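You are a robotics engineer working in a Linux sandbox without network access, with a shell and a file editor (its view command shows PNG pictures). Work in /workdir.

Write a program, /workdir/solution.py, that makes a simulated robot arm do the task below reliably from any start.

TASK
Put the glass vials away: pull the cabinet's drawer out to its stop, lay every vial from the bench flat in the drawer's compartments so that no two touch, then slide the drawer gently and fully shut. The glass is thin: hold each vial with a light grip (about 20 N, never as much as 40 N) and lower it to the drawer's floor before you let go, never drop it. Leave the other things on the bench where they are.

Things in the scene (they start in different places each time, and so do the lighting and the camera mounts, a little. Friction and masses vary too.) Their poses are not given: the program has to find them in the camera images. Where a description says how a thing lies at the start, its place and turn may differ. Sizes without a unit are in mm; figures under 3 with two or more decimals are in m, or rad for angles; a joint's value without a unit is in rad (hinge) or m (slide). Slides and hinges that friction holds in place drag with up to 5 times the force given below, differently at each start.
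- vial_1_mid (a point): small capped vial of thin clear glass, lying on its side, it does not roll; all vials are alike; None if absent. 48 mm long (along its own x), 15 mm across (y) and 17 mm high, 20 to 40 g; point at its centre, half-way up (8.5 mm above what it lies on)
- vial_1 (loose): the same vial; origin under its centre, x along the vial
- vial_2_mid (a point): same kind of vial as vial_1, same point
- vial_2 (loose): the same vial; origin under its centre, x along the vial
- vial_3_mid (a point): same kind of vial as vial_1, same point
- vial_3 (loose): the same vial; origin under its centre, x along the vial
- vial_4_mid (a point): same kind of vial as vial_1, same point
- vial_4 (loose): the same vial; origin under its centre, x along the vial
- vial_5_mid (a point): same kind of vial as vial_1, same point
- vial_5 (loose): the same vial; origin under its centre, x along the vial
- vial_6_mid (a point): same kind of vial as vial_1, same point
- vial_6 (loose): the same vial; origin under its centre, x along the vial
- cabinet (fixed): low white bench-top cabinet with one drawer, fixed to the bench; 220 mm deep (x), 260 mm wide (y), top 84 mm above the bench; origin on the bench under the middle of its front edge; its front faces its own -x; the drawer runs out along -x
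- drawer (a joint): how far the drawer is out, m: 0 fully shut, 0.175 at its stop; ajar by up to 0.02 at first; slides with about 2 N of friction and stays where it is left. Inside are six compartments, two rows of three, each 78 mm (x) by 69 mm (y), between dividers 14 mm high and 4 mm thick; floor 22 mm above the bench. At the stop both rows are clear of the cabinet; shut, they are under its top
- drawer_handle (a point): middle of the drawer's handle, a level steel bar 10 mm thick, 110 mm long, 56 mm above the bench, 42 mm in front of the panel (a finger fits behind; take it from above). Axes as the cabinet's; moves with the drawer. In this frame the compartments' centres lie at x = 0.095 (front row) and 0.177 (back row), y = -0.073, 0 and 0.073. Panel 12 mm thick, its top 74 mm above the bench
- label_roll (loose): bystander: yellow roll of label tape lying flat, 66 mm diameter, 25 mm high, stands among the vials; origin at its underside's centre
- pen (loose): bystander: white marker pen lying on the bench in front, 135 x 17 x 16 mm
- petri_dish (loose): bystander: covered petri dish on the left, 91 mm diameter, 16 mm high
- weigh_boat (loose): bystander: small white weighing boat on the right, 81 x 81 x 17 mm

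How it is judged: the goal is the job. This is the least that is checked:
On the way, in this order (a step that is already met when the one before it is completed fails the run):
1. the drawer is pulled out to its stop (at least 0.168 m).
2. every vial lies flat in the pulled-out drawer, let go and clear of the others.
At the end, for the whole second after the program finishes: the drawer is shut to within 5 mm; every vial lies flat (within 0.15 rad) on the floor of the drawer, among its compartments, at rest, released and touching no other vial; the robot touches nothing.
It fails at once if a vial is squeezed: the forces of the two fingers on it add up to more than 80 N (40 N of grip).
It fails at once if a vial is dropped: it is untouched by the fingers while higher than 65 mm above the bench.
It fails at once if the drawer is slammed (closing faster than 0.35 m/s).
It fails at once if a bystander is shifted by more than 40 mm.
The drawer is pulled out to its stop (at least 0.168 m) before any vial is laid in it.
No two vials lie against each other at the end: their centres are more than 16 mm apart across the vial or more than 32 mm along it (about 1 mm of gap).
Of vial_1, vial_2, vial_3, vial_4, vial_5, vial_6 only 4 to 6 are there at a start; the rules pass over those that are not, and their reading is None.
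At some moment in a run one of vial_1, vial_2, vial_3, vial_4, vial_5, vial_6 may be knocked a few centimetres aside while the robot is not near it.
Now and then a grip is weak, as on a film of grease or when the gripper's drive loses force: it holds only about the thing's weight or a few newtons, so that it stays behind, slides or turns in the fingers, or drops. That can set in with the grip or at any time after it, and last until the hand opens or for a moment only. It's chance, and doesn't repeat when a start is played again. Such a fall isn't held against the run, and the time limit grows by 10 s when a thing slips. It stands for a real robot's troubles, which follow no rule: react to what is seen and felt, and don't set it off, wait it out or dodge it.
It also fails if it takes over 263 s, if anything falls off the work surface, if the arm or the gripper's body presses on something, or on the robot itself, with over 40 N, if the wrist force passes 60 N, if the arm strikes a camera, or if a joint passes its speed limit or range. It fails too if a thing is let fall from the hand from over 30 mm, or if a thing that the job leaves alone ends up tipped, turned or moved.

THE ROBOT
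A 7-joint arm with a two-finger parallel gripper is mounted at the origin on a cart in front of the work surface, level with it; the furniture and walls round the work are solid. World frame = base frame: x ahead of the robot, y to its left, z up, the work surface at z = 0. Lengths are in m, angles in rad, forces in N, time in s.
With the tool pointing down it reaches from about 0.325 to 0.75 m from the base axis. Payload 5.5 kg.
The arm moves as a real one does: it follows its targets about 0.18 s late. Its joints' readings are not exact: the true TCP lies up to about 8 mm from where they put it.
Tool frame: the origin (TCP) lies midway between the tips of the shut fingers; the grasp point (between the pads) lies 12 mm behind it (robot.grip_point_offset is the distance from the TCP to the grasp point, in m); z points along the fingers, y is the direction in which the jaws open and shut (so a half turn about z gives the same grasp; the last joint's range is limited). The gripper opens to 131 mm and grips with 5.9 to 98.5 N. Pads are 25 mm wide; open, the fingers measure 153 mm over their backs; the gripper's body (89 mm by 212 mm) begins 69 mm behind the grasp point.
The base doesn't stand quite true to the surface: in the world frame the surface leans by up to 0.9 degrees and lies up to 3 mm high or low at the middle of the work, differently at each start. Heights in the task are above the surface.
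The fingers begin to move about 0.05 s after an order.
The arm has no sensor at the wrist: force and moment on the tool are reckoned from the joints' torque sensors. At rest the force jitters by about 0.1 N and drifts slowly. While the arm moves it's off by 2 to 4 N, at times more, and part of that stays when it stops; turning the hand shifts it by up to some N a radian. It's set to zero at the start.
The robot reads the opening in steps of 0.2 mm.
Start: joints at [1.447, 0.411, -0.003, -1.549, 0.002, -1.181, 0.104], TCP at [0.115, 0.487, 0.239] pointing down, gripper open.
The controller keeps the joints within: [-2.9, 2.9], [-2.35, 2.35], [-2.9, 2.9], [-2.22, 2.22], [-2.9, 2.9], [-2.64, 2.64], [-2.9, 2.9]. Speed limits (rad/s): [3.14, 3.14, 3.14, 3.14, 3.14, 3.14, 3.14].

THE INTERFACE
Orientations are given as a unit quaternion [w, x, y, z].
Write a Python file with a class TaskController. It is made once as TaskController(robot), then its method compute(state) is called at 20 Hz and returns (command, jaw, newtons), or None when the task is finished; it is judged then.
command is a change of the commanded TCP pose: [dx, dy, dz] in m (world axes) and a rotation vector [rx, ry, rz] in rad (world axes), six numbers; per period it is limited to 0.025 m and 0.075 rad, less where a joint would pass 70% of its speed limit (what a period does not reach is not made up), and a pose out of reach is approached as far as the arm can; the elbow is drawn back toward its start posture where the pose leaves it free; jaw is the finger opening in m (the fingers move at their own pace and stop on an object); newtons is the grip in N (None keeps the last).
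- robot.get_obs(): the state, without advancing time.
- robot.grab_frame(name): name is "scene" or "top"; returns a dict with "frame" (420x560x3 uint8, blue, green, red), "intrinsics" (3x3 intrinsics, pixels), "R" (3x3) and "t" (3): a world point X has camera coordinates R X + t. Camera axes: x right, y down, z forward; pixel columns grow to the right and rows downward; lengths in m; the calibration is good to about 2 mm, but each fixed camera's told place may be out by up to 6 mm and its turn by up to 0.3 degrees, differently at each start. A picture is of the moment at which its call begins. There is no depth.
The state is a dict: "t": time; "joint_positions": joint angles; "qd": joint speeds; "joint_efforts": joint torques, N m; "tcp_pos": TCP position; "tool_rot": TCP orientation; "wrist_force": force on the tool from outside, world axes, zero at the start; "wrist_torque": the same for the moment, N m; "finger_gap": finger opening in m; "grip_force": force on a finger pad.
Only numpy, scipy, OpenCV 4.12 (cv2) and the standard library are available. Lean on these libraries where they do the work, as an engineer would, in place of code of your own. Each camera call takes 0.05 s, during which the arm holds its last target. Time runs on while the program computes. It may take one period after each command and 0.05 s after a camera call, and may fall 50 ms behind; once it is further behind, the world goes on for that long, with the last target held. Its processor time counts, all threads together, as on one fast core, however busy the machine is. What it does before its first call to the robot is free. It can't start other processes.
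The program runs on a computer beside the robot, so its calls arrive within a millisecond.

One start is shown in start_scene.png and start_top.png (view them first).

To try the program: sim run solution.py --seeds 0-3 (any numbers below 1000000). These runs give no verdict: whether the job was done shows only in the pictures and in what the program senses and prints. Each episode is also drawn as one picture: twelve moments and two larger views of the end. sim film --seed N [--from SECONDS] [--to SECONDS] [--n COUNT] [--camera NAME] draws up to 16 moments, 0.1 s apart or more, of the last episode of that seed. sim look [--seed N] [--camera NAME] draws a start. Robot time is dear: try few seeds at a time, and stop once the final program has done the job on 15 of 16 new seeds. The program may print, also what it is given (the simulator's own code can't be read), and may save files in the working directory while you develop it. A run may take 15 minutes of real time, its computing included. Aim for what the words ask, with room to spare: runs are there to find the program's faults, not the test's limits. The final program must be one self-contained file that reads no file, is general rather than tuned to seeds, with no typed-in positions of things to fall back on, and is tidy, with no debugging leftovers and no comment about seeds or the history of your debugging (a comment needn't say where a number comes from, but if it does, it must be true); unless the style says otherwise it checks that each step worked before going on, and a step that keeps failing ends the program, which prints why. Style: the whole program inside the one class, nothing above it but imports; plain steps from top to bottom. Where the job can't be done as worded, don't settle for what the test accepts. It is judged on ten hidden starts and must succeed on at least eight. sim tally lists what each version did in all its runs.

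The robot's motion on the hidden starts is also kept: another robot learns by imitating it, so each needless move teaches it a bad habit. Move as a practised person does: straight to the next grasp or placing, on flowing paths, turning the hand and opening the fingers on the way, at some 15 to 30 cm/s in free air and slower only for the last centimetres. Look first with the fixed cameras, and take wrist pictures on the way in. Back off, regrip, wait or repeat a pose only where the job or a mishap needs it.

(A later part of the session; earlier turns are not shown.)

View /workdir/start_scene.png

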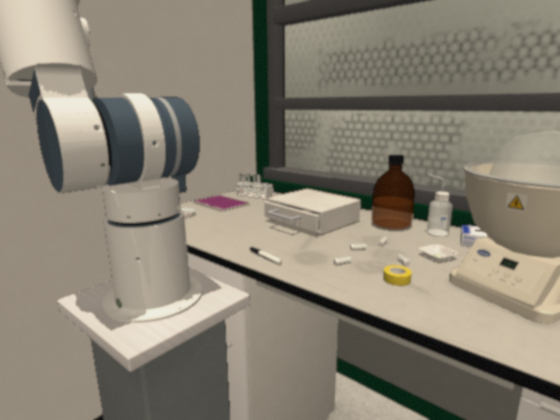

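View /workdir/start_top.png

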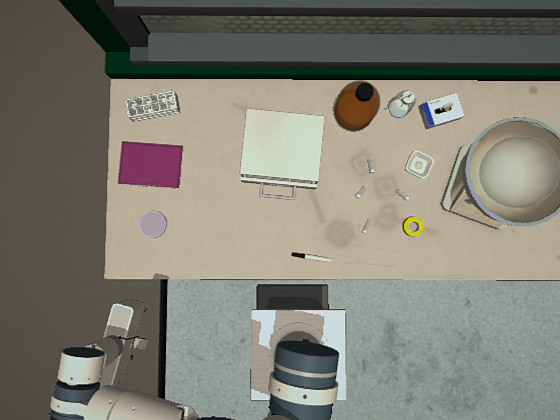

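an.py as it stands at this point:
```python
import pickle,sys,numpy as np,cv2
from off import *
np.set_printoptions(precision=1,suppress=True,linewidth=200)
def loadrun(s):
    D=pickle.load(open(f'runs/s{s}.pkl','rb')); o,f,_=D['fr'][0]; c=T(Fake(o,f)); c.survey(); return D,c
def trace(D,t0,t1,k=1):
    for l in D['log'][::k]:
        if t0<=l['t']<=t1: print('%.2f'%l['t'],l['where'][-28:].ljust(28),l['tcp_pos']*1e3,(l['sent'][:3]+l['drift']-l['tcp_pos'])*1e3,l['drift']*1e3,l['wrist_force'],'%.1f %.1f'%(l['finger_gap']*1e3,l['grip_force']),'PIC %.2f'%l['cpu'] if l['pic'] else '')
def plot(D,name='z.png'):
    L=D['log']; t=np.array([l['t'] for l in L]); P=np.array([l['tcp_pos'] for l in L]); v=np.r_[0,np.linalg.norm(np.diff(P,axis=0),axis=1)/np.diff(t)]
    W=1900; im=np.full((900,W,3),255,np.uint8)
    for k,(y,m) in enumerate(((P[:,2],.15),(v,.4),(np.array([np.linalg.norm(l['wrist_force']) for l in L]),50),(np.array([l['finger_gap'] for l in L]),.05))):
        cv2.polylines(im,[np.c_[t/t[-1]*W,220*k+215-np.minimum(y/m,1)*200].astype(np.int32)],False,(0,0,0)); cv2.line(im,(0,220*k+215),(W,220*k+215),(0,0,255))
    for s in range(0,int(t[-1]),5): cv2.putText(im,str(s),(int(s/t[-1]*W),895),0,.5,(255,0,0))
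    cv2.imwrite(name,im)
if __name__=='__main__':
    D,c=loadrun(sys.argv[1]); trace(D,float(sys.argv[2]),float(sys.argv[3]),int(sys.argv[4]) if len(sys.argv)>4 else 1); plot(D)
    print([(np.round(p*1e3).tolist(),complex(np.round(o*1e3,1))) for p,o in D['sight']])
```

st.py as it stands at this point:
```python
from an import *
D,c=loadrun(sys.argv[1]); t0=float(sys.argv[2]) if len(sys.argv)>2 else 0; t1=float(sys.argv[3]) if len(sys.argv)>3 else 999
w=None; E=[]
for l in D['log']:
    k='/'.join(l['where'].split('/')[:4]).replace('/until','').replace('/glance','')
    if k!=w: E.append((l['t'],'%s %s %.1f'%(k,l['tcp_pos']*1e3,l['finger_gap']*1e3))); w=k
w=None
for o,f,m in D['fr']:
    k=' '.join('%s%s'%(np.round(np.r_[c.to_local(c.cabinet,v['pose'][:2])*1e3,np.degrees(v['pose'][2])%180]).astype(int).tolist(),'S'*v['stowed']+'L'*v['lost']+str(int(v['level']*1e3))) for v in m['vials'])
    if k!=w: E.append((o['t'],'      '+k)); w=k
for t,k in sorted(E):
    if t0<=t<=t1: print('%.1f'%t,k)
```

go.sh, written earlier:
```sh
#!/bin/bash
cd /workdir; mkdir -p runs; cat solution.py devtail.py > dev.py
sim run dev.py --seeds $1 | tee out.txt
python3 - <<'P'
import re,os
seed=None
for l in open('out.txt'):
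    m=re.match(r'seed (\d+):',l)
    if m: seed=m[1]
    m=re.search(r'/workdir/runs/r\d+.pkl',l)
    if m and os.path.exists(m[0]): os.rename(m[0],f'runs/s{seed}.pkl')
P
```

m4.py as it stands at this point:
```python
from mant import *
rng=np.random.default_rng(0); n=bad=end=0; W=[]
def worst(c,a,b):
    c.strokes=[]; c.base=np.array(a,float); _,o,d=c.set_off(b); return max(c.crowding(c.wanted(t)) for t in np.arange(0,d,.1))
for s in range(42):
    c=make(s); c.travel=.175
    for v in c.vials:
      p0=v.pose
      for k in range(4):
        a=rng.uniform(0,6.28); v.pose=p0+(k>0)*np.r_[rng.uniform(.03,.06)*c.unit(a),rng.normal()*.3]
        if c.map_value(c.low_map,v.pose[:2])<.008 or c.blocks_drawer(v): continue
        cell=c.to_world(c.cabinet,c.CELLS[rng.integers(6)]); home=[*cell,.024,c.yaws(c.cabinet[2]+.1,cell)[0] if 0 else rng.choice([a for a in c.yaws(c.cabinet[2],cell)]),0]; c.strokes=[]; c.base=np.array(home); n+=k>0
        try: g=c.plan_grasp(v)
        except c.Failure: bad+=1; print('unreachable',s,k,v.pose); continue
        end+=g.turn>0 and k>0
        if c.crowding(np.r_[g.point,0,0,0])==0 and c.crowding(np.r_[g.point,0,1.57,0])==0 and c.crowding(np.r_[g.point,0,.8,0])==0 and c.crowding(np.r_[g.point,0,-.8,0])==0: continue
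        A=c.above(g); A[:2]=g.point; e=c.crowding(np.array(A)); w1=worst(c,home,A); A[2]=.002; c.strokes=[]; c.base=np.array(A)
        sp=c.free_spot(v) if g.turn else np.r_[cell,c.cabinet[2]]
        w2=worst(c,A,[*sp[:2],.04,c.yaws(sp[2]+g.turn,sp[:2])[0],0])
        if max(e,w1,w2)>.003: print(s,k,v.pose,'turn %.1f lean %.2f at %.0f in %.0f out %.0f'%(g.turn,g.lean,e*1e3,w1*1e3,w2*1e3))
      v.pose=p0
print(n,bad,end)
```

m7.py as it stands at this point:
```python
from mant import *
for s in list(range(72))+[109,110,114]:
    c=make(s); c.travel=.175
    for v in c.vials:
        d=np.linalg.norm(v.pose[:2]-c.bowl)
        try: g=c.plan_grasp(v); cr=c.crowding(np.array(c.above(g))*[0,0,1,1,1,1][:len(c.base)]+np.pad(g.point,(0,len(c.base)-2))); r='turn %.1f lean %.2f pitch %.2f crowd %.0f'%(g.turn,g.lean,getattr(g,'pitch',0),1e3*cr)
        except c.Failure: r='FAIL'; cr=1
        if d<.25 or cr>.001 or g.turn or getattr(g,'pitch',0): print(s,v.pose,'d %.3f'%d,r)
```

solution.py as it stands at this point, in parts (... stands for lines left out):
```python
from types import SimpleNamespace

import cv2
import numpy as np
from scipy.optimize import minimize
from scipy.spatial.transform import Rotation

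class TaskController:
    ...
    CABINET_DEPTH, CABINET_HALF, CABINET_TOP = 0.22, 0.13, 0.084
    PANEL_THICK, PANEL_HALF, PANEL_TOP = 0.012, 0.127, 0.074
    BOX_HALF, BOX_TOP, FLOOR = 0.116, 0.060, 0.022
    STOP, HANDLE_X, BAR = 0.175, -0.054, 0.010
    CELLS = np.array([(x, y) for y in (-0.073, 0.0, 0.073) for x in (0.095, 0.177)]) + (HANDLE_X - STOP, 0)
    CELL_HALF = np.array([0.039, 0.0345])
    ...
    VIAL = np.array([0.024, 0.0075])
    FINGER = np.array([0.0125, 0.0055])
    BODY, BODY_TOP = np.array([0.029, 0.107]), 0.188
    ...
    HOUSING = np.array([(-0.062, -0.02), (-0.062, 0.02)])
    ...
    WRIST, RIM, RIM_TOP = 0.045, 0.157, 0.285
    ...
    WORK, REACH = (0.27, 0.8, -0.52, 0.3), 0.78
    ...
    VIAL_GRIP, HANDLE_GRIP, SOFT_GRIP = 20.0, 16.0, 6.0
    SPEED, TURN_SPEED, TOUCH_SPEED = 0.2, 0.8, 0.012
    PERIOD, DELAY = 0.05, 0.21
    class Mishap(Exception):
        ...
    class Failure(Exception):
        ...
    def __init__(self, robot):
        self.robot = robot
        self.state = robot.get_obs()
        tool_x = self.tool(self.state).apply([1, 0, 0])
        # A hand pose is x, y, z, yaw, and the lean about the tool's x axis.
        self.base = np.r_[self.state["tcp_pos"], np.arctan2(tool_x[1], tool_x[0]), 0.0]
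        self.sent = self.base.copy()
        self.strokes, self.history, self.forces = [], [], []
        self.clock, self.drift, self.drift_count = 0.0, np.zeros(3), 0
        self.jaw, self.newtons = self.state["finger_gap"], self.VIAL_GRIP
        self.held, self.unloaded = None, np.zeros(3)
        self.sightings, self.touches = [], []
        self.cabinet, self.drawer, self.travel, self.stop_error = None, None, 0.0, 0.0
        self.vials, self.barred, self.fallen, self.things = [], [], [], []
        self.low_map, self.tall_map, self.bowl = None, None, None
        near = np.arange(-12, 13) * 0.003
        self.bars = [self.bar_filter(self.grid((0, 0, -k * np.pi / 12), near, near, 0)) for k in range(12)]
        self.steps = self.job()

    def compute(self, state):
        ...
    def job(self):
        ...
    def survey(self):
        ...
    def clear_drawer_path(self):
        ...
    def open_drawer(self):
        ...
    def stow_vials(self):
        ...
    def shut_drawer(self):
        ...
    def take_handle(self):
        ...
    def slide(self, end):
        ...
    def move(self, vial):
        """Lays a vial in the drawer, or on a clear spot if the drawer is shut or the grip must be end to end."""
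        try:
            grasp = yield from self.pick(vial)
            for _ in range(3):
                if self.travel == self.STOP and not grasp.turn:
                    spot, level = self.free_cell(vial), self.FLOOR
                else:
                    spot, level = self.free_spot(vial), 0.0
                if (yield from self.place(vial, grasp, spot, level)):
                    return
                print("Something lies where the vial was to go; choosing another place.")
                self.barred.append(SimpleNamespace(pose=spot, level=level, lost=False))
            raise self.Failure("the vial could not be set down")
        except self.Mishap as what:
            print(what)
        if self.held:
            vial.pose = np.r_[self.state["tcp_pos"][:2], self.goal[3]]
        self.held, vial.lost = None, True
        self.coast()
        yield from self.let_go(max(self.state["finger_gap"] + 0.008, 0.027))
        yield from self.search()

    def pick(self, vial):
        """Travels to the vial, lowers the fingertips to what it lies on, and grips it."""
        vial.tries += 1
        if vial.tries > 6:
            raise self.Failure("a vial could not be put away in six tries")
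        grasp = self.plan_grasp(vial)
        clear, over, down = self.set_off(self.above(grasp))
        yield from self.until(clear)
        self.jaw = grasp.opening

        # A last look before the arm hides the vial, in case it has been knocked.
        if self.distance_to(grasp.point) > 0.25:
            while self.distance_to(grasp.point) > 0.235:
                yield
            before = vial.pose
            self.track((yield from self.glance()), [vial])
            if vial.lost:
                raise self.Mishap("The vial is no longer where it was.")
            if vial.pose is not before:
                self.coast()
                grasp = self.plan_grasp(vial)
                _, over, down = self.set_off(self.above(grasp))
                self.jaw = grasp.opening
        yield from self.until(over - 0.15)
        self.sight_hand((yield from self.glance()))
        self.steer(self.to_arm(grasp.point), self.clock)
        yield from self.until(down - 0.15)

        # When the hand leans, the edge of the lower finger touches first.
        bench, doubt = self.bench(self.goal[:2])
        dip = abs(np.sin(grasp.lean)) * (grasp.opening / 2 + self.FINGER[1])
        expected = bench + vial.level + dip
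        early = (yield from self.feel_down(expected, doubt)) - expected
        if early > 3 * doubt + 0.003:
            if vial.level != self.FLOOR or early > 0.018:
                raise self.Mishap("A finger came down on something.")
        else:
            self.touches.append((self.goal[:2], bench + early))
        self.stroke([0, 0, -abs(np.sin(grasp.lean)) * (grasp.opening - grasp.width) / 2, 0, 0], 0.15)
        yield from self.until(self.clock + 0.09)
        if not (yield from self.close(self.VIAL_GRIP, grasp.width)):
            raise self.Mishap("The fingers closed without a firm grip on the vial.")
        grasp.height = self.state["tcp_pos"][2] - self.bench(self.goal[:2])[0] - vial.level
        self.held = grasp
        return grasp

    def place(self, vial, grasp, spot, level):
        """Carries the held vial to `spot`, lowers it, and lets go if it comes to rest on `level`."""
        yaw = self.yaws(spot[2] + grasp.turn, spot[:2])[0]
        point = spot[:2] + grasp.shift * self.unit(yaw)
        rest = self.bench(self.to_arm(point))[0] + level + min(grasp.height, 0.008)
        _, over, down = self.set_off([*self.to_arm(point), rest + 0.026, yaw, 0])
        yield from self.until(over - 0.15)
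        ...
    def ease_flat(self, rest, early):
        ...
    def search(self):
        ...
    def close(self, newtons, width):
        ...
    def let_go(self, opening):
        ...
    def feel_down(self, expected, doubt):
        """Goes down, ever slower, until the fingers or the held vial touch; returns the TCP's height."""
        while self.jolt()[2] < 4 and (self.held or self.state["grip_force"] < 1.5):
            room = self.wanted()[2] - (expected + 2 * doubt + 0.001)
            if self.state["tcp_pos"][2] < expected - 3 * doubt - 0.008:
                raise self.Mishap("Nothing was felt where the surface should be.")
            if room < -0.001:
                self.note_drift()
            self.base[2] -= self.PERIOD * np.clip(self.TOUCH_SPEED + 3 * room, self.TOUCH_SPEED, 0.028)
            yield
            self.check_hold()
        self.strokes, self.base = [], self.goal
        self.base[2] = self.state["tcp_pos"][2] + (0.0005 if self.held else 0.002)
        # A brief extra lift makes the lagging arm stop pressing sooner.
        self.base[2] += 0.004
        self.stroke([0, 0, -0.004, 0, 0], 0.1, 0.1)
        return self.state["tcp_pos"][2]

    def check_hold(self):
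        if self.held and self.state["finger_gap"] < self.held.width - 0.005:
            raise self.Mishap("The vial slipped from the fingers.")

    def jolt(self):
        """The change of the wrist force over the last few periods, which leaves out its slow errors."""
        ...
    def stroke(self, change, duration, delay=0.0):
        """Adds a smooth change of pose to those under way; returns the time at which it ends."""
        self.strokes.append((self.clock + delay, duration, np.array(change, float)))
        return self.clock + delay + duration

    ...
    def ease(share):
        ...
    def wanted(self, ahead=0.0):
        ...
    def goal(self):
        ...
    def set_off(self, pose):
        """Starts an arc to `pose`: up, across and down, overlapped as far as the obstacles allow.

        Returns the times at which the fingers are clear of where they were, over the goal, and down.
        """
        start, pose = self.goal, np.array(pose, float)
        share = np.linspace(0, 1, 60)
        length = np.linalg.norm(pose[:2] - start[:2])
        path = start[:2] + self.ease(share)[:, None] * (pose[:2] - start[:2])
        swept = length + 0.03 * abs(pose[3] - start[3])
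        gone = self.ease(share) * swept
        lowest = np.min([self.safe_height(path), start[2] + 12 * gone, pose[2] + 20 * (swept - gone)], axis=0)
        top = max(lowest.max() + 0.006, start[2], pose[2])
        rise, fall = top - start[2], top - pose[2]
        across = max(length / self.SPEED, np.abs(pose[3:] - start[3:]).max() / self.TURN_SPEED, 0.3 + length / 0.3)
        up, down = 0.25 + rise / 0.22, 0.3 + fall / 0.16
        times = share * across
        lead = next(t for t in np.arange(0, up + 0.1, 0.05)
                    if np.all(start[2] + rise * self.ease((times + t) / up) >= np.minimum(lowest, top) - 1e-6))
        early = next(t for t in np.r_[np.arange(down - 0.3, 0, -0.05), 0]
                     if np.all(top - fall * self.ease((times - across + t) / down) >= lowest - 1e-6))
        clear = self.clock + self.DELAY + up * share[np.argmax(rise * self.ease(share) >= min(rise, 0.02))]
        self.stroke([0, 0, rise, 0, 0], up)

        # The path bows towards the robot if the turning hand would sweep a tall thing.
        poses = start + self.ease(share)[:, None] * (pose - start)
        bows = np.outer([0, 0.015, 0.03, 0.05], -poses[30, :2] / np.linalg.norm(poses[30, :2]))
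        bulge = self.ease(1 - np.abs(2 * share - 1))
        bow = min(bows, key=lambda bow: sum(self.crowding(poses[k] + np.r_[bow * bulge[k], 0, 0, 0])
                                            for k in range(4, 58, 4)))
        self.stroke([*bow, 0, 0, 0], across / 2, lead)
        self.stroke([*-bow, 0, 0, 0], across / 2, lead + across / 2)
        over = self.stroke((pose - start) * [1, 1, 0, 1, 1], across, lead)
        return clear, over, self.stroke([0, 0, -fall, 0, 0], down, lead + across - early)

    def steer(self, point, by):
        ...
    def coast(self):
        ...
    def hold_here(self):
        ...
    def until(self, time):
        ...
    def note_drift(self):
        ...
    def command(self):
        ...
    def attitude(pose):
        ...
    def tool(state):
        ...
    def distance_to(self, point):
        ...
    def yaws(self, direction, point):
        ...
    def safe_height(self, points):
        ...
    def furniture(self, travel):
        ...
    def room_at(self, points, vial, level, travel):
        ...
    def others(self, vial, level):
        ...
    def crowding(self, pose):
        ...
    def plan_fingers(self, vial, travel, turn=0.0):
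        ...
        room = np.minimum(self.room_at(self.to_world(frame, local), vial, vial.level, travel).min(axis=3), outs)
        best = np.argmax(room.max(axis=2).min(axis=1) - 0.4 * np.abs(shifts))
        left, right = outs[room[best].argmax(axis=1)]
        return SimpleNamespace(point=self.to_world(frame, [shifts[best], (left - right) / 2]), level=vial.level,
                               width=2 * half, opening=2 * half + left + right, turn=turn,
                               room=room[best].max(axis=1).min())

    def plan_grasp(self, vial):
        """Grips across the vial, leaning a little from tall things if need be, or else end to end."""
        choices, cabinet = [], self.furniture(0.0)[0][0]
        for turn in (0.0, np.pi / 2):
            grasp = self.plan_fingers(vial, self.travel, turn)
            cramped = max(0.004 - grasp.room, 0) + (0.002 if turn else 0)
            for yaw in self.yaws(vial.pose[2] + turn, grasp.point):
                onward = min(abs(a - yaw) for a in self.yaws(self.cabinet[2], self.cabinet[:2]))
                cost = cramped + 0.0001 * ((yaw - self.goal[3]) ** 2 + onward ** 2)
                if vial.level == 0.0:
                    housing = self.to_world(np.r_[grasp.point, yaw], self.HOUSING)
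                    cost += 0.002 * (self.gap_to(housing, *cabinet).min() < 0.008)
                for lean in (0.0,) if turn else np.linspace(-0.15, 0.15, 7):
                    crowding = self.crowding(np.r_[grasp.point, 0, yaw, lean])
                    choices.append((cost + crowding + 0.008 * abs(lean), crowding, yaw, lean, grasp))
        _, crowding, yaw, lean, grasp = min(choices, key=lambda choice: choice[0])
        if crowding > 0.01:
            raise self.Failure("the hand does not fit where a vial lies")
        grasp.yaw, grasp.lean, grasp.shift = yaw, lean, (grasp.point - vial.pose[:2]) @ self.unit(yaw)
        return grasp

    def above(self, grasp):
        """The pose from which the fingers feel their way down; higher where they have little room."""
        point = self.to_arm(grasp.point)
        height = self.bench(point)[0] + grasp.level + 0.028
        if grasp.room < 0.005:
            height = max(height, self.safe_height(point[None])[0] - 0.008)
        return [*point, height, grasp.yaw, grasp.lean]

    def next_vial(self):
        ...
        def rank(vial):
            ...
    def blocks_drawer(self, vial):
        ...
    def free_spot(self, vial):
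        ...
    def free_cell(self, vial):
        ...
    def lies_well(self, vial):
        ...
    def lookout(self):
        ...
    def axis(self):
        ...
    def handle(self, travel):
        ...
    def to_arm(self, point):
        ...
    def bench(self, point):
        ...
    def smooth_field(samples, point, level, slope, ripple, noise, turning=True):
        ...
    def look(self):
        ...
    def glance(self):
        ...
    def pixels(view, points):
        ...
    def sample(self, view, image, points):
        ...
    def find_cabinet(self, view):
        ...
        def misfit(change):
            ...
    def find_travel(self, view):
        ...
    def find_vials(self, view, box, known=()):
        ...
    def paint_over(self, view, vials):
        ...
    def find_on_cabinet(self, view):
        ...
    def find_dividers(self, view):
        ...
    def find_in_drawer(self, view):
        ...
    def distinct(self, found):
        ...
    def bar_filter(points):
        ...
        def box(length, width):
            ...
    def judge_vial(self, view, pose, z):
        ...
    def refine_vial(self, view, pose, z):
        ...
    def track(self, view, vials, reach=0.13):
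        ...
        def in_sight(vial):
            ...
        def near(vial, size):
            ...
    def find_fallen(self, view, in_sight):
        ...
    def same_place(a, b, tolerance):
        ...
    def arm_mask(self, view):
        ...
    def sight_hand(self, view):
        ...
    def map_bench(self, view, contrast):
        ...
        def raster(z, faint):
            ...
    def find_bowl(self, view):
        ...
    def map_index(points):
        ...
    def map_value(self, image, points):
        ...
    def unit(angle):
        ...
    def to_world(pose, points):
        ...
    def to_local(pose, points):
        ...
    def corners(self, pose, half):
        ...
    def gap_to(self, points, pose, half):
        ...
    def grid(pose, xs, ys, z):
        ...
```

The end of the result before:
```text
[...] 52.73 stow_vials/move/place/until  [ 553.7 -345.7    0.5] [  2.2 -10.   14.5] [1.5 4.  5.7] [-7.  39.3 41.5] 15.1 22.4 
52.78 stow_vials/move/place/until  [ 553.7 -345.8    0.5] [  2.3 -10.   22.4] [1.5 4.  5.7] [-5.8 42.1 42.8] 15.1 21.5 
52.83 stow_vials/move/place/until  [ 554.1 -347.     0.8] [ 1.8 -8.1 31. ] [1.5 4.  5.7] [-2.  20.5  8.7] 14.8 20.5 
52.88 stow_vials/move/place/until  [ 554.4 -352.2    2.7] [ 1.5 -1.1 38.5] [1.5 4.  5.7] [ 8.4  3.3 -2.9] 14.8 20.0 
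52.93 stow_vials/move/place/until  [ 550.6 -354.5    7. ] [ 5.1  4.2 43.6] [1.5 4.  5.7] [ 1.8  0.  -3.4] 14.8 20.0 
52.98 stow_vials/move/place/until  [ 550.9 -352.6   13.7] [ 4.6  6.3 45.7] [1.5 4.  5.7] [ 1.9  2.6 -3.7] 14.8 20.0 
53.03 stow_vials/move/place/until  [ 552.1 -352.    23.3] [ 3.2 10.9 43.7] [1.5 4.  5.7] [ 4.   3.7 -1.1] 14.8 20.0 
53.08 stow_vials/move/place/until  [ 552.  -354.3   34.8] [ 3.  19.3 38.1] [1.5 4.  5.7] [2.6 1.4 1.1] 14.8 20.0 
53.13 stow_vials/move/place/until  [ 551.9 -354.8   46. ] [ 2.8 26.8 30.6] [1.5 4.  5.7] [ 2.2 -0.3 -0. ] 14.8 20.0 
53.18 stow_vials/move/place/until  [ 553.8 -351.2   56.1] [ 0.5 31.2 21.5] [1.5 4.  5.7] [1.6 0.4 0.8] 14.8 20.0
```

```bash
cd /workdir && md5sum solution.py && cp solution.py v11.py && grep -n ", 0, 0\]\|, 0\]\|lean\|\.turn\|\[4\]\|1, 1\]" solution.py
```

```text
17f384c258e4ccaa6f5491f8614ae598  solution.py
48:        tool_x = self.tool(self.state).apply([1, 0, 0])
49:        # A hand pose is x, y, z, yaw, and the lean about the tool's x axis.
151:        yield from self.until(self.stroke([0, 0, 0.065, 0, 0], 0.6) + self.DELAY)
162:            clear, over, down = self.set_off([*point, self.bench(point)[0] + 0.036, yaw, 0])
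187:            slow = self.stroke(np.r_[along * distance, 0, 0], 0.3 + distance / 0.13) - 0.15
218:                if self.travel == self.STOP and not grasp.turn:
264:        # When the hand leans, the edge of the lower finger touches first.
266:        dip = abs(np.sin(grasp.lean)) * (grasp.opening / 2 + self.FINGER[1])
274:        self.stroke([0, 0, -abs(np.sin(grasp.lean)) * (grasp.opening - grasp.width) / 2, 0, 0], 0.15)
284:        yaw = self.yaws(spot[2] + grasp.turn, spot[:2])[0]
287:        _, over, down = self.set_off([*self.to_arm(point), rest + 0.026, yaw, 0])
311:        end = self.stroke([*aside, rest - self.goal[2], 0, 0], 0.3 + early / 0.009) + self.DELAY
372:        self.stroke([0, 0, -0.004, 0, 0], 0.1, 0.1)
422:        early = next(t for t in np.r_[np.arange(down - 0.3, 0, -0.05), 0]
425:        self.stroke([0, 0, rise, 0, 0], up)
431:        bow = min(bows, key=lambda bow: sum(self.crowding(poses[k] + np.r_[bow * bulge[k], 0, 0, 0])
433:        self.stroke([*bow, 0, 0, 0], across / 2, lead)
434:        self.stroke([*-bow, 0, 0, 0], across / 2, lead + across / 2)
435:        over = self.stroke((pose - start) * [1, 1, 0, 1, 1], across, lead)
436:        return clear, over, self.stroke([0, 0, -fall, 0, 0], down, lead + across - early)
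440:        self.stroke([*(point - self.goal[:2]), 0, 0, 0], max(by - self.clock, 0.3))
461:        ordered = [np.interp(self.state["t"] - self.DELAY, past[:, 0], past[:, k]) for k in (1, 2, 3)]
466:        self.stroke([*-change, 0, 0], 0.2)
470:        step = self.wanted(self.PERIOD) - np.r_[self.drift, 0, 0] - self.sent
481:        return Rotation.from_euler("ZX", [pose[3], np.pi + pose[4]])
513:        return [((np.r_[self.to_world(self.cabinet, [(a + b) / 2, 0]), self.cabinet[2]], [(b - a) / 2, half]), top)
533:        points = self.to_world(pose[[0, 1, 3]], np.r_[outline, self.HOUSING] - (0, 0.085 * pose[4]))
536:            rim = self.to_local(pose[[0, 1, 3]], self.bowl) + (0, 0.17 * pose[4])
549:        local = np.stack(np.broadcast_arrays(shift + edge[corner, 0], side * (half + out + edge[corner, 1])), axis=-1)
558:        """Grips across the vial, leaning a little from tall things if need be, or else end to end."""
569:                for lean in (0.0,) if turn else np.linspace(-0.15, 0.15, 7):
570:                    crowding = self.crowding(np.r_[grasp.point, 0, yaw, lean])
571:                    choices.append((cost + crowding + 0.008 * abs(lean), crowding, yaw, lean, grasp))
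572:        _, crowding, yaw, lean, grasp = min(choices, key=lambda choice: choice[0])
575:        grasp.yaw, grasp.lean, grasp.shift = yaw, lean, (grasp.point - vial.pose[:2]) @ self.unit(yaw)
584:        return [*point, height, grasp.yaw, grasp.lean]
601:        sweep = np.r_[self.to_world(self.cabinet, [-reach / 2, 0]), self.cabinet[2]]
609:                       0.18 - np.abs(np.linalg.norm(points, axis=1) - 0.55), points[:, 0] - 0.32], axis=0)
640:        return [*point, 0.11, self.yaws(self.cabinet[2] + np.pi / 2, point)[0], 0]
649:        return self.to_arm(self.to_world(self.cabinet, [self.HANDLE_X - travel, 0]))
779:            centre, sides, turn = cv2.minAreaRect(points[outline[:, 0, 1], outline[:, 0, 0], :2].astype(np.float32))
799:        rows = (np.abs(xs[:, None] - self.CELLS[:, 0]) < self.CELL_HALF[0] - 0.0035).any(axis=1)
806:        light = np.where(floor, colour[..., 0], cv2.morphologyEx(colour[..., 0], cv2.MORPH_OPEN, np.ones((6, 6))))
860:        ring = np.r_[tint[0], tint[-1], tint[:, 0], tint[:, -1]]
931:        ahead, left, up = np.r_[self.unit(swing), 0], np.r_[self.unit(swing + np.pi / 2), 0], np.array([0, 0, 1.0])
932:        jaws, wrist = self.tool(view.state).apply([0, 0.08, 0]), tcp + 0.42 * up
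953:        parts = [outline * where for where in (inner[..., 0] < 0.004 - half, inner[..., 0] > half - 0.004,
964:                offset = tool.apply([(i - reach) * 0.001, flip * (j - reach) * 0.001, 0])
993:        self.things = [points[outline[:, 0, 1], outline[:, 0, 0]] for outline in outlines]
1021:        return image[index[..., 0], index[..., 1]]
1045:        x, y = beyond[..., 0], beyond[..., 1]
```

```bash
cd /workdir && export OMP_NUM_THREADS=1; python3 - <<'P'
s=open('solution.py').read()
def rep(a,b,n=1):
    global s
    assert s.count(a)==n,(a,s.count(a))
    s=s.replace(a,b)
rep("# A hand pose is x, y, z, yaw, and the lean about the tool's x axis.","# A hand pose is x, y, z, yaw, roll and pitch; zeros at its end may be left out.")
rep('''np.r_[self.state["tcp_pos"], np.arctan2(tool_x[1], tool_x[0]), 0.0]''','''self.padded([*self.state["tcp_pos"], np.arctan2(tool_x[1], tool_x[0])])''')
rep("[0, 0, 0.065, 0, 0]","[0, 0, 0.065]")
rep("+ 0.036, yaw, 0])","+ 0.036, yaw])")
rep("np.r_[along * distance, 0, 0]","along * distance")
rep('''or on a clear spot if the drawer is shut or the grip must be end to end."""''','''or on a clear spot if the drawer is shut or the grip is an awkward one."""''')
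rep("and not grasp.turn:","and not (grasp.turn or grasp.pitch):")
a=s.index("        # When the hand leans, the edge"); b=s.index("        if not (yield from self.close(self.VIAL_GRIP")
s=s[:a]+'''        # When the hand leans, the lowest edge of a finger touches first.
        bench, doubt = self.bench(self.goal[:2])
        dip = abs(grasp.roll) * (grasp.opening / 2 + self.FINGER[1]) + abs(grasp.pitch) * self.FINGER[0]
        expected = bench + vial.level + dip
        early = (yield from self.feel_down(expected, doubt)) - expected
        if early > 3 * doubt + 0.003:
            if vial.level != self.FLOOR or early > 0.018:
                raise self.Mishap("A finger came down on something.")
        elif not grasp.pitch:
            self.touches.append((self.goal[:2], bench + early))
        self.stroke([0, 0, -abs(grasp.roll) * (grasp.opening - grasp.width) / 2], 0.15)
'''+s[b:]
rep("rest + 0.026, yaw, 0])","rest + 0.026, yaw, 0, grasp.pitch])")
rep("rest - self.goal[2], 0, 0]","rest - self.goal[2]]")
a=s.index("        self.strokes, self.base = [], self.goal\n"); b=s.index("    def check_hold")
s=s[:a]+'''        height = self.state["tcp_pos"][2]
        self.strokes, self.base = [], self.goal
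        # The lagging arm stops pressing sooner if it is briefly sent higher than it is to go.
        self.base[2] = height + (0.0005 if self.held else 0.002) + 0.004
        start = self.clock
        while not self.held and self.clock < start + (0.6 if self.state["grip_force"] > 3 else 0.14):
            yield
        self.stroke([0, 0, -0.004], 0.1, 0.1 if self.held else 0.0)
        return height

'''+s[b:]
rep('''        self.strokes.append((self.clock + delay, duration, np.array(change, float)))
        return self.clock + delay + duration
''','''        self.strokes.append((self.clock + delay, duration, self.padded(change)))
        return self.clock + delay + duration

    @staticmethod
    def padded(pose):
        return np.r_[pose, np.zeros(6 - len(pose))]
''')
rep("self.goal, np.array(pose, float)","self.goal, self.padded(pose)")
rep("[0, 0, rise, 0, 0]","[0, 0, rise]")
rep("np.r_[bow * bulge[k], 0, 0, 0]","self.padded(bow * bulge[k])")
rep("[*bow, 0, 0, 0]","bow"); rep("[*-bow, 0, 0, 0]","-bow")
rep("[1, 1, 0, 1, 1]","[1, 1, 0, 1, 1, 1]"); rep("[0, 0, -fall, 0, 0]","[0, 0, -fall]")
rep("[*(point - self.goal[:2]), 0, 0, 0]","point - self.goal[:2]")
rep("[*-change, 0, 0]","-change"); rep("np.r_[self.drift, 0, 0]","self.padded(self.drift)")
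rep('"ZX", [pose[3], np.pi + pose[4]]','"ZXY", [pose[3], np.pi + pose[4], pose[5]]')
rep("- (0, 0.085 * pose[4]))","- 0.085 * pose[[5, 4]])")
rep("+ (0, 0.17 * pose[4])","+ 0.17 * pose[[5, 4]]")
a=s.index("    def plan_grasp"); b=s.index("    def above")
s=s[:a]+'''    def plan_grasp(self, vial):
        """Grips across the vial, or else end to end, leaning away from tall things if need be."""
        choices, cabinet = [], self.furniture(0.0)[0][0]
        under_bowl = self.bowl is not None and np.linalg.norm(vial.pose[:2] - self.bowl) < self.RIM + 0.12
        pitches = 0.1 * np.arange(-3, 4) if under_bowl else [0.0]
        for turn, rolls in ((0.0, 0.05 * np.arange(-3, 4)), (np.pi / 2, [0.0])):
            grasp = self.plan_fingers(vial, self.travel, turn)
            for yaw in self.yaws(vial.pose[2] + turn, grasp.point):
                onward = min(abs(a - yaw) for a in self.yaws(self.cabinet[2], self.cabinet[:2]))
                cost = max(0.004 - grasp.room, 0) + 0.0001 * ((yaw - self.goal[3]) ** 2 + onward ** 2)
                if vial.level == 0.0:
                    housing = self.to_world(np.r_[grasp.point, yaw], self.HOUSING)
                    cost += 0.002 * (self.gap_to(housing, *cabinet).min() < 0.008)
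                for roll, pitch in product(rolls, pitches):
                    crowding = self.crowding(np.r_[grasp.point, 0, yaw, roll, pitch])
                    awkward = 0.008 * (abs(roll) + abs(pitch)) + 0.002 * bool(turn or pitch)
                    choices.append((cost + crowding + awkward, crowding, (yaw, roll, pitch), grasp))
        _, crowding, angles, grasp = min(choices, key=lambda choice: choice[0])
        if crowding > 0.01:
            raise self.Failure("the hand does not fit where a vial lies")
        grasp.yaw, grasp.roll, grasp.pitch = angles
        grasp.shift = (grasp.point - vial.pose[:2]) @ self.unit(grasp.yaw)
        return grasp

'''+s[b:]
rep("grasp.yaw, grasp.lean]","grasp.yaw, grasp.roll, grasp.pitch]")
rep("point)[0], 0]\n","point)[0]]\n")
rep("from types import","from itertools import product\nfrom types import")
open('solution.py','w').write(s)
P
sed -i 's/g\.lean/g.roll/g' m7.py off.py m4.py
python3 - <<'P'
import re
s=open('m4.py').read()
s=s.replace("c.base=np.array(a,float)","c.base=c.padded(a)").replace("c.base=np.array(home)","c.base=c.padded(home)")
s=re.sub(r"c.crowding\(np.r_\[g.point,0,([-.\d]+),0\]\)",r"c.crowding(np.r_[g.point,0,\1,0,0])",s)
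s=s.replace("if g.turn else np.r_","if g.turn or g.pitch else np.r_").replace("sp[:2])[0],0])","sp[:2])[0],0,g.pitch])").replace("for s in range(42)","for s in range(72)")
s=s.replace("'turn %.1f lean","'pitch %.1f'%g.pitch,'turn %.1f lean")
open('m4.py','w').write(s)
from solution import TaskController as T
import numpy as np
print('body shift for roll, pitch 0.1 at yaw 0:',T.attitude([0,0,0,0,.1,0]).apply([0,0,-1]).round(2),T.attitude([0,0,0,0,0,.1]).apply([0,0,-1]).round(2))
P
awk 'length>120' solution.py; python3 m7.py; python3 m4.py
```

```text
body shift for roll, pitch 0.1 at yaw 0: [ 0.  -0.1  1. ] [-0.1  0.   1. ]
4 [ 0.55  -0.394  1.541] d 0.235 turn 0.0 lean 0.00 pitch 0.00 crowd 0
5 [ 0.525 -0.391  0.524] d 0.242 turn 1.6 lean 0.00 pitch 0.00 crowd 0
6 [ 0.675 -0.236  1.773] d 0.409 turn 1.6 lean 0.00 pitch 0.00 crowd 0
10 [ 0.693 -0.142  1.249] d 0.494 turn 1.6 lean 0.00 pitch 0.00 crowd 0
12 [ 0.514 -0.024  2.85 ] d 0.604 turn 1.6 lean 0.00 pitch 0.00 crowd 0
14 [ 0.696 -0.121  0.755] d 0.515 turn 1.6 lean 0.00 pitch 0.00 crowd 0
17 [ 0.485 -0.033  2.416] d 0.602 turn 1.6 lean 0.00 pitch 0.00 crowd 0
23 [ 0.546 -0.41   1.803] d 0.228 turn 0.0 lean 0.00 pitch 0.00 crowd 0
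27 [ 0.713 -0.08   1.219] d 0.570 turn 1.6 lean 0.00 pitch 0.00 crowd 0
30 [ 0.57  -0.397  2.356] d 0.235 turn 0.0 lean -0.15 pitch 0.00 crowd 2
40 [ 0.474 -0.427  2.558] d 0.229 turn 0.0 lean 0.00 pitch 0.00 crowd 0
45 [ 0.536 -0.402  1.953] d 0.241 turn 0.0 lean 0.00 pitch 0.00 crowd 0
46 [ 0.527 -0.413  2.236] d 0.227 turn 0.0 lean 0.00 pitch 0.00 crowd 0
56 [ 0.475 -0.44   0.665] d 0.226 turn 1.6 lean 0.00 pitch 0.00 crowd 0
57 [ 0.578 -0.433  2.88 ] d 0.195 turn 1.6 lean 0.00 pitch 0.10 crowd 0
63 [ 0.674 -0.116  0.845] d 0.532 turn 1.6 lean 0.00 pitch 0.00 crowd 0
65 [ 0.465 -0.413  2.94 ] d 0.245 turn 0.0 lean -0.15 pitch 0.00 crowd 0
114 [ 0.566 -0.411  0.292] d 0.221 turn 1.6 lean 0.00 pitch 0.00 crowd 0
0 2 [ 0.683 -0.286  1.725] pitch 0.0 turn 0.0 lean 0.05 at 0 in 6 out 6
0 3 [ 0.684 -0.29   2.201] pitch 0.0 turn 0.0 lean 0.00 at 0 in 8 out 9
5 2 [ 0.646 -0.175  0.002] pitch 0.0 turn 1.6 lean 0.00 at 8 in 8 out 8
unreachable 14 2 [ 0.724 -0.16   0.89 ]
unreachable 14 3 [ 0.724 -0.155  0.579]
19 3 [ 0.677 -0.152  0.758] pitch 0.0 turn 0.0 lean -0.15 at 0 in 0 out 4
unreachable 33 3 [ 0.732 -0.247  1.21 ]
38 2 [ 0.66  -0.195  3.13 ] pitch 0.0 turn 1.6 lean 0.00 at 8 in 8 out 8
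38 3 [ 0.657 -0.195  3.212] pitch 0.0 turn 1.6 lean 0.00 at 4 in 4 out 4
46 2 [ 0.682 -0.271  2.367] pitch 0.0 turn 0.0 lean 0.15 at 0 in 4 out 0
47 2 [ 0.713 -0.171  0.585] pitch 0.0 turn 0.0 lean -0.10 at 4 in 4 out 5
1072 3 92
```

```bash
cd /workdir && export OMP_NUM_THREADS=1; ./go.sh 114,40,115 | grep -v drawn; cat > pk.py <<'P'
from an import *
for s in sys.argv[1:]:
    L=pickle.load(open(f'runs/s{s}.pkl','rb'))['log']; F=np.array([np.linalg.norm(l['wrist_force']) for l in L]); o=[]
    for _ in range(5):
        k=F.argmax(); o.append('%.0fN@%.1f %s'%(F[k],L[k]['t'],'/'.join(L[k]['where'].split('/')[-2:]))); F[max(k-20,0):k+20]=0
    print(s,o); print('  grip z',['%.1f'%(b['tcp_pos'][2]*1e3) for a,b in zip(L,L[1:]) if a['where'].endswith('pick/close') and 'place' in b['where']])
P
python3 pk.py 114 40 115; python3 st.py 114 | tail -22; python3 an.py 115 9 11.5 | cut -c1-130
```

```text
seed 114: ran (60.24 s, 0.14 s of it while the program computed)
  peaks (forces smoothed over 0.04 s; joint_speed as a share of its limit): {'wrist_N': 29.68, 'joint_speed': 0.46}
  printed:
    58.94 Done: 5 vials are in the shut drawer.
    58.94 /workdir/runs/r1799234453431.pkl stop_error 5.0 touch [1.0, -1.6, 2.0, -0.6, 2.9, -0.9, 2.1, 0.8, 2.0, 3.1, -1.0] sight 14
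seed 40: ran (77.9 s, 0.1 s of it while the program computed)
  peaks (forces smoothed over 0.04 s; joint_speed as a share of its limit): {'wrist_N': 41.84, 'joint_speed': 0.4}
  printed:
    48.60 A finger came down on something.
    53.80 A finger came down on something.
    58.80 force /workdir/runs/r1799234453574.pkl stow_vials/move/pick/feel_down
    58.85 force /workdir/runs/r1799234453574.pkl stow_vials/move/pick/feel_down
    59.00 A finger came down on something.
    64.15 A finger came down on something.
    69.30 A finger came down on something.
    74.30 force /workdir/runs/r1799234453574.pkl stow_vials/move/pick/feel_down
    74.50 A finger came down on something.
    76.50 Stopped: a vial could not be put away in six tries
    76.50 /workdir/runs/r1799234453574.pkl stop_error 3.5 touch [2.5, -0.5, 1.2, 0.4, 1.9, 0.7, 3.8, 1.3, 4.8, 0.7] sight 10
seed 115: ran (65.46 s, 0.11 s of it while the program computed)
  peaks (forces smoothed over 0.04 s; joint_speed as a share of its limit): {'wrist_N': 37.68, 'joint_speed': 0.51}
  printed:
    19.81 force /workdir/runs/r1799234453241.pkl stow_vials/move/pick/feel_down
    61.21 force /workdir/runs/r1799234453241.pkl shut_drawer/slide
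    61.26 force /workdir/runs/r1799234453241.pkl shut_drawer/slide
    64.16 Done: 6 vials are in the shut drawer.
    64.16 /workdir/runs/r1799234453241.pkl stop_error 2.6 touch [-0.4, -4.5, 0.0, -5.4, -0.9, -1.8, -0.5, -1.7, 0.1, -3.4, 0.3, -1.6] sight 12
3 run
114 ['35N@30.0 place/let_go', '34N@56.0 shut_drawer/slide', '27N@4.9 open_drawer/slide', '26N@21.9 place/let_go', '26N@57.9 shut_drawer/let_go']
  grip z ['2.5', '2.5', '3.5', '3.7', '7.6', '4.9']
40 ['44N@58.9 pick/feel_down', '42N@74.3 pick/feel_down', '31N@69.2 pick/feel_down', '31N@9.6 pick/feel_down', '30N@33.2 pick/feel_down']
  grip z ['4.0', '1.7', '2.8', '6.0', '6.5']
115 ['39N@61.3 shut_drawer/slide', '36N@19.8 pick/feel_down', '28N@6.3 open_drawer/let_go', '28N@4.3 open_drawer/slide', '25N@28.7 pick/feel_down']
  grip z ['1.4', '3.0', '1.1', '4.6', '1.5', '2.8']
36.7 stow_vials/move/place/feel_down [649.5 -25.2  75.5] 14.8
37.8 stow_vials/move/place/let_go [645.4 -27.9  24.2] 14.8
38.0       [-52, -73, 4]S22 [-156, -498, 17]0 [-134, 0, 4]S22 [-134, 73, 4]S22 [-52, 0, 4]S22
38.0 stow_vials/move/pick [646.5 -27.6  23.7] 24.6
40.8 stow_vials/move/pick/feel_down [ 570.1 -452.5   56.3] 70.0
42.3 stow_vials/move/pick/close [ 571.  -455.5    6.7] 70.0
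42.6 stow_vials/move/place [ 569.8 -455.2    7.6] 46.6
43.8 stow_vials/move/place/feel_down [ 557.8 -333.3   47.1] 46.6
45.1 stow_vials/move/place/let_go [ 555.1 -333.4    6. ] 46.6
45.2       [-52, -73, 4]S22 [-163, -377, 17]0 [-134, 0, 4]S22 [-134, 73, 4]S22 [-52, 0, 4]S22
45.2 stow_vials/move/pick [ 553.2 -334.3    4.9] 57.1
47.5 stow_vials/move/pick/feel_down [ 556.6 -342.    46.6] 37.0
48.9 stow_vials/move/pick/close [ 556.9 -341.9    3.1] 37.0
49.1 stow_vials/move/place [ 556.6 -341.6    4.9] 14.8
51.0 stow_vials/move/place/feel_down [568.9 -34.3  76.1] 14.8
52.4 stow_vials/move/place/let_go [565.7 -34.3  23.3] 14.8
52.5 shut_drawer/take_handle [565.1 -33.3  22.1] 24.6
55.3 shut_drawer/take_handle/close [464.2  31.3  34.3] 36.1
55.6 shut_drawer/slide [462.5  30.9  32. ] 9.6
57.9 shut_drawer/let_go [637.1  44.7  35.2] 9.8
58.1 shut_drawer [640.7  43.9  35.1] 31.8
58.9  [637.   44.7  99.4] 36.1
9.01 ow_vials/move/pick/feel_down [ 470.4 -125.5   18.2] [-0.3  1.1 -5.5] [2.2 4.3 6.9] [ 2.3 -2.   2.1] 37.0 0.0 
9.06 ow_vials/move/pick/feel_down [ 470.3 -124.9   16.6] [-0.3  0.5 -5. ] [2.2 4.3 6.9] [ 2.8 -1.6  2.2] 37.0 0.0 
9.11 ow_vials/move/pick/feel_down [ 470.3 -124.5   15.1] [-0.3  0.1 -4.3] [2.2 4.3 6.9] [ 2.7 -1.6  1.7] 37.0 0.0 
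9.16 ow_vials/move/pick/feel_down [ 470.2 -124.3   13.6] [-0.2 -0.1 -3.5] [2.2 4.3 6.9] [ 2.5 -1.6  2.1] 37.0 0.0 
9.21 ow_vials/move/pick/feel_down [ 470.2 -124.    12.1] [-0.2 -0.4 -2.8] [2.2 4.3 6.9] [ 2.1 -1.3  1.8] 37.0 0.0 
9.26 ow_vials/move/pick/feel_down [ 470.1 -123.7   10.9] [-0.1 -0.7 -2.2] [2.2 4.3 6.9] [ 1.8 -2.1  2. ] 37.0 0.0 
9.31 ow_vials/move/pick/feel_down [ 470.1 -123.4    9.9] [-0.1 -1.  -1.7] [2.2 4.3 6.9] [ 2.  -2.   2.2] 37.0 0.0 
9.36 ow_vials/move/pick/feel_down [ 470.2 -123.2    9. ] [-0.1 -0.7 -1.9] [2.3 4.9 6.3] [ 2.1 -2.1  1.7] 37.0 0.0 
9.41 ow_vials/move/pick/feel_down [ 470.3 -123.     8.2] [-0.2 -0.9 -1.7] [2.4 5.1 6.1] [ 1.8 -2.5  1.4] 37.0 0.0 
9.46 ow_vials/move/pick/feel_down [ 470.4 -122.8    7.5] [-0.3 -1.2 -1.5] [2.4 5.3 5.9] [ 1.5 -2.6  1.6] 37.0 0.0 
9.51 ow_vials/move/pick/feel_down [ 470.4 -122.7    6.9] [-0.3 -1.4 -1.3] [2.5 5.5 5.9] [ 2.4 -2.4  1.3] 37.0 0.0 
9.56 ow_vials/move/pick/feel_down [ 470.1 -123.2    6.5] [-0.1 -1.1 -1.4] [2.4 5.5 5.8] [ 1.8 -2.   1. ] 37.0 0.0 
9.61 ow_vials/move/pick/feel_down [ 469.8 -123.9    6.1] [ 0.1 -0.5 -1.6] [2.4 5.4 5.8] [ 2.7 -1.8  0.7] 37.0 0.0 
9.66 ow_vials/move/pick/feel_down [ 469.6 -124.3    5.8] [ 0.4 -0.2 -1.9] [2.3 5.4 5.8] [ 2.7 -1.2  1. ] 37.0 0.0 
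9.71 ow_vials/move/pick/feel_down [ 469.5 -124.5    5.5] [ 0.4  0.  -2.1] [2.3 5.3 5.8] [ 2.4 -1.2  0.9] 37.0 0.0 
9.76 ow_vials/move/pick/feel_down [ 469.4 -124.7    5. ] [ 0.5  0.2 -2.3] [2.2 5.3 5.8] [ 2.7 -1.5  1.1] 37.0 0.0 
9.81 ow_vials/move/pick/feel_down [ 469.3 -124.9    4.5] [ 0.7  0.4 -2.3] [2.2 5.3 5.7] [ 2.5 -1.5  0.6] 37.0 0.0 
9.86 ow_vials/move/pick/feel_down [ 469.1 -125.     3.9] [ 0.8  0.6 -2.4] [2.1 5.2 5.7] [ 2.3 -1.9  0.7] 37.0 0.0 
9.91 ow_vials/move/pick/feel_down [ 469.  -125.1    3.3] [ 0.9  0.7 -2.4] [2.1 5.2 5.7] [ 1.9 -2.1  0.6] 37.0 0.0 
9.96 ow_vials/move/pick/feel_down [ 468.9 -125.3    2.7] [ 1.1  0.8 -2.3] [2.  5.1 5.7] [ 1.5 -1.8  0.8] 37.0 0.0 
10.01 ow_vials/move/pick/feel_down [ 468.7 -125.4    2.1] [ 1.2  0.9 -2.3] [1.9 5.1 5.7] [ 2.1 -2.   0.8] 37.0 0.0 
10.06 ow_vials/move/pick/feel_down [ 468.7 -125.5    1.5] [ 1.3  1.  -2.3] [1.9 5.  5.7] [ 2.2 -1.4  0.6] 37.0 0.0 
10.11 ow_vials/move/pick/feel_down [ 468.5 -125.6    0.8] [ 1.4  1.1 -2.3] [1.8 5.  5.7] [ 2.1 -1.8  0.7] 37.0 0.0 
10.16 ow_vials/move/pick/feel_down [ 468.4 -125.7    0.2] [ 1.5  1.2 -2.3] [1.7 4.9 5.7] [ 2.6 -1.8  0.2] 37.0 0.0 
10.21 ow_vials/move/pick/feel_down [ 468.3 -125.7   -0.4] [1.7 1.3 6. ] [1.7 4.9 5.7] [ 2.4 -1.2  3.3] 37.0 1.6 
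10.26 ow_vials/move/pick/feel_down [ 468.3 -125.8   -0.5] [1.7 1.3 6.1] [1.7 4.9 5.7] [ 1.4  1.2 17.4] 37.0 8.6 
10.31 ow_vials/move/pick/feel_down [ 468.4 -125.8   -0.5] [1.7 1.4 6.1] [1.7 4.9 5.7] [-0.1  1.4 18.1] 37.0 8.7 
10.36 ow_vials/move/pick/feel_down [ 468.3 -125.7   -0.5] [1.7 1.3 6.1] [1.7 4.9 5.7] [ 1.2  0.3 13.4] 37.0 6.5 
10.41 stow_vials/move/pick/close   [ 468.1 -125.7   -0.3] [1.9 1.3 3.9] [1.7 4.9 5.7] [ 3.6 -1.3  0.7] 37.0 0.1 
10.46 stow_vials/move/pick/close   [ 466.7 -125.4    0. ] [3.3 0.9 1.6] [1.7 4.9 5.7] [ 0.9 -0.8  0.4] 37.0 0.0 
10.51 stow_vials/move/pick/close   [ 466.7 -125.2    0.8] [3.3 0.8 0.8] [1.7 4.9 5.7] [ 1.4 -0.6  0.1] 31.8 0.0 
10.56 stow_vials/move/pick/close   [ 467.5 -125.4    1.4] [2.5 1.  0.2] [1.7 4.9 5.7] [ 1.5 -0.8  0.6] 22.5 0.0 
10.61 stow_vials/move/pick/close   [ 467.8 -125.3    1.3] [2.2 0.9 0.3] [1.7 4.9 5.7] [ 1.1 -0.4  5.3] 14.8 20.0 
10.66 stow_vials/move/place/until  [ 467.9 -125.2    1.4] [2.1 0.8 1.7] [1.7 4.9 5.7] [ 1.1 -0.3 -0.4] 14.8 20.0 
10.71 stow_vials/move/place/until  [ 468.  -125.1    1.4] [2.  0.7 5.8] [1.7 4.9 5.7] [ 1.1 -0.1 -0.1] 14.8 20.0 
10.76 stow_vials/move/place/until  [ 468.5 -125.1    1.4] [ 1.5  0.7 12. ] [1.7 4.9 5.7] [ 1.3 -0.2 -0.1] 14.8 20.0 
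10.81 stow_vials/move/place/until  [ 468.8 -125.1    1.6] [ 1.2  0.7 19.8] [1.7 4.9 5.7] [ 1.2 -0.3  0.2] 14.8 13.3 
10.86 stow_vials/move/place/until  [ 469.1 -125.2    2.5] [ 1.1  1.4 28.1] [1.7 4.9 5.7] [ 1.1 -0.4 -1.6] 15.1 11.0 
10.91 stow_vials/move/place/until  [ 468.8 -125.1    5.9] [ 2.   3.2 34.7] [1.7 4.9 5.7] [ 0.8 -0.6 -1.9] 15.1 10.8 
10.96 stow_vials/move/place/until  [ 468.5 -125.    11.5] [ 3.3  6.1 39.4] [1.7 4.9 5.7] [ 1.8 -1.3 -1.3] 15.1 10.8 
11.01 stow_vials/move/place/until  [ 468.9 -125.1   19.2] [ 4.2 10.3 41.9] [1.7 4.9 5.7] [ 1.2 -0.7 -0.7] 15.1 10.8 
11.06 stow_vials/move/place/until  [ 469.8 -124.8   28.2] [ 4.9 15.1 42.5] [1.7 4.9 5.7] [ 1.4 -1.3 -0.8] 15.1 10.8 
11.11 stow_vials/move/place/until  [ 470.6 -123.5   37.8] [ 6.  19.9 41.4] [1.7 4.9 5.7] [ 1.2 -2.1  0.1] 15.1 10.8 
11.16 stow_vials/move/place/until  [ 471.7 -121.    47.8] [ 7.2 24.5 38.4] [1.7 4.9 5.7] [ 0.9 -2.1  0.1] 15.1 10.8 
11.21 stow_vials/move/place/until  [ 473.1 -117.4   57.8] [ 8.2 28.8 33.5] [1.7 4.9 5.7] [ 2.  -1.1  0. ] 15.1 10.8 
11.26 stow_vials/move/place/until  [ 475.  -112.8   67.4] [ 9.2 32.9 26.5] [1.7 4.9 5.7] [ 1.3 -2.4  0.5] 15.1 10.8 
11.31 stow_vials/move/place/until  [ 477.1 -107.1   76. ] [10.1 36.6 18.1] [1.7 4.9 5.7] [-1.2 -2.4  0. ] 15.1 10.8 
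11.36 stow_vials/move/place/until  [ 479.5 -100.4   83.4] [10.8 40.1 10.7] [1.7 4.9 5.7] [-0.9 -3.6  0.8] 15.1 10.8 
11.41 stow_vials/move/place/until  [482.2 -92.8  89. ] [11.5 43.4  5.1] [1.7 4.9 5.7] [-1.  -3.1  1.6] 15.1 10.8 
11.46 stow_vials/move/place/until  [485.  -84.4  92.5] [12.3 46.3  1.7] [1.7 4.9 5.7] [-0.4 -1.1  1. ] 15.1 10.8 
[([113.0, 483.0], (-0.5-1.9j)), ([439.0, 293.0], (-0.1-3j)), ([429.0, 183.0], (-1.1-8.2j)), ([463.0, -112.0], (-4.7-10.4j)), ([408
```

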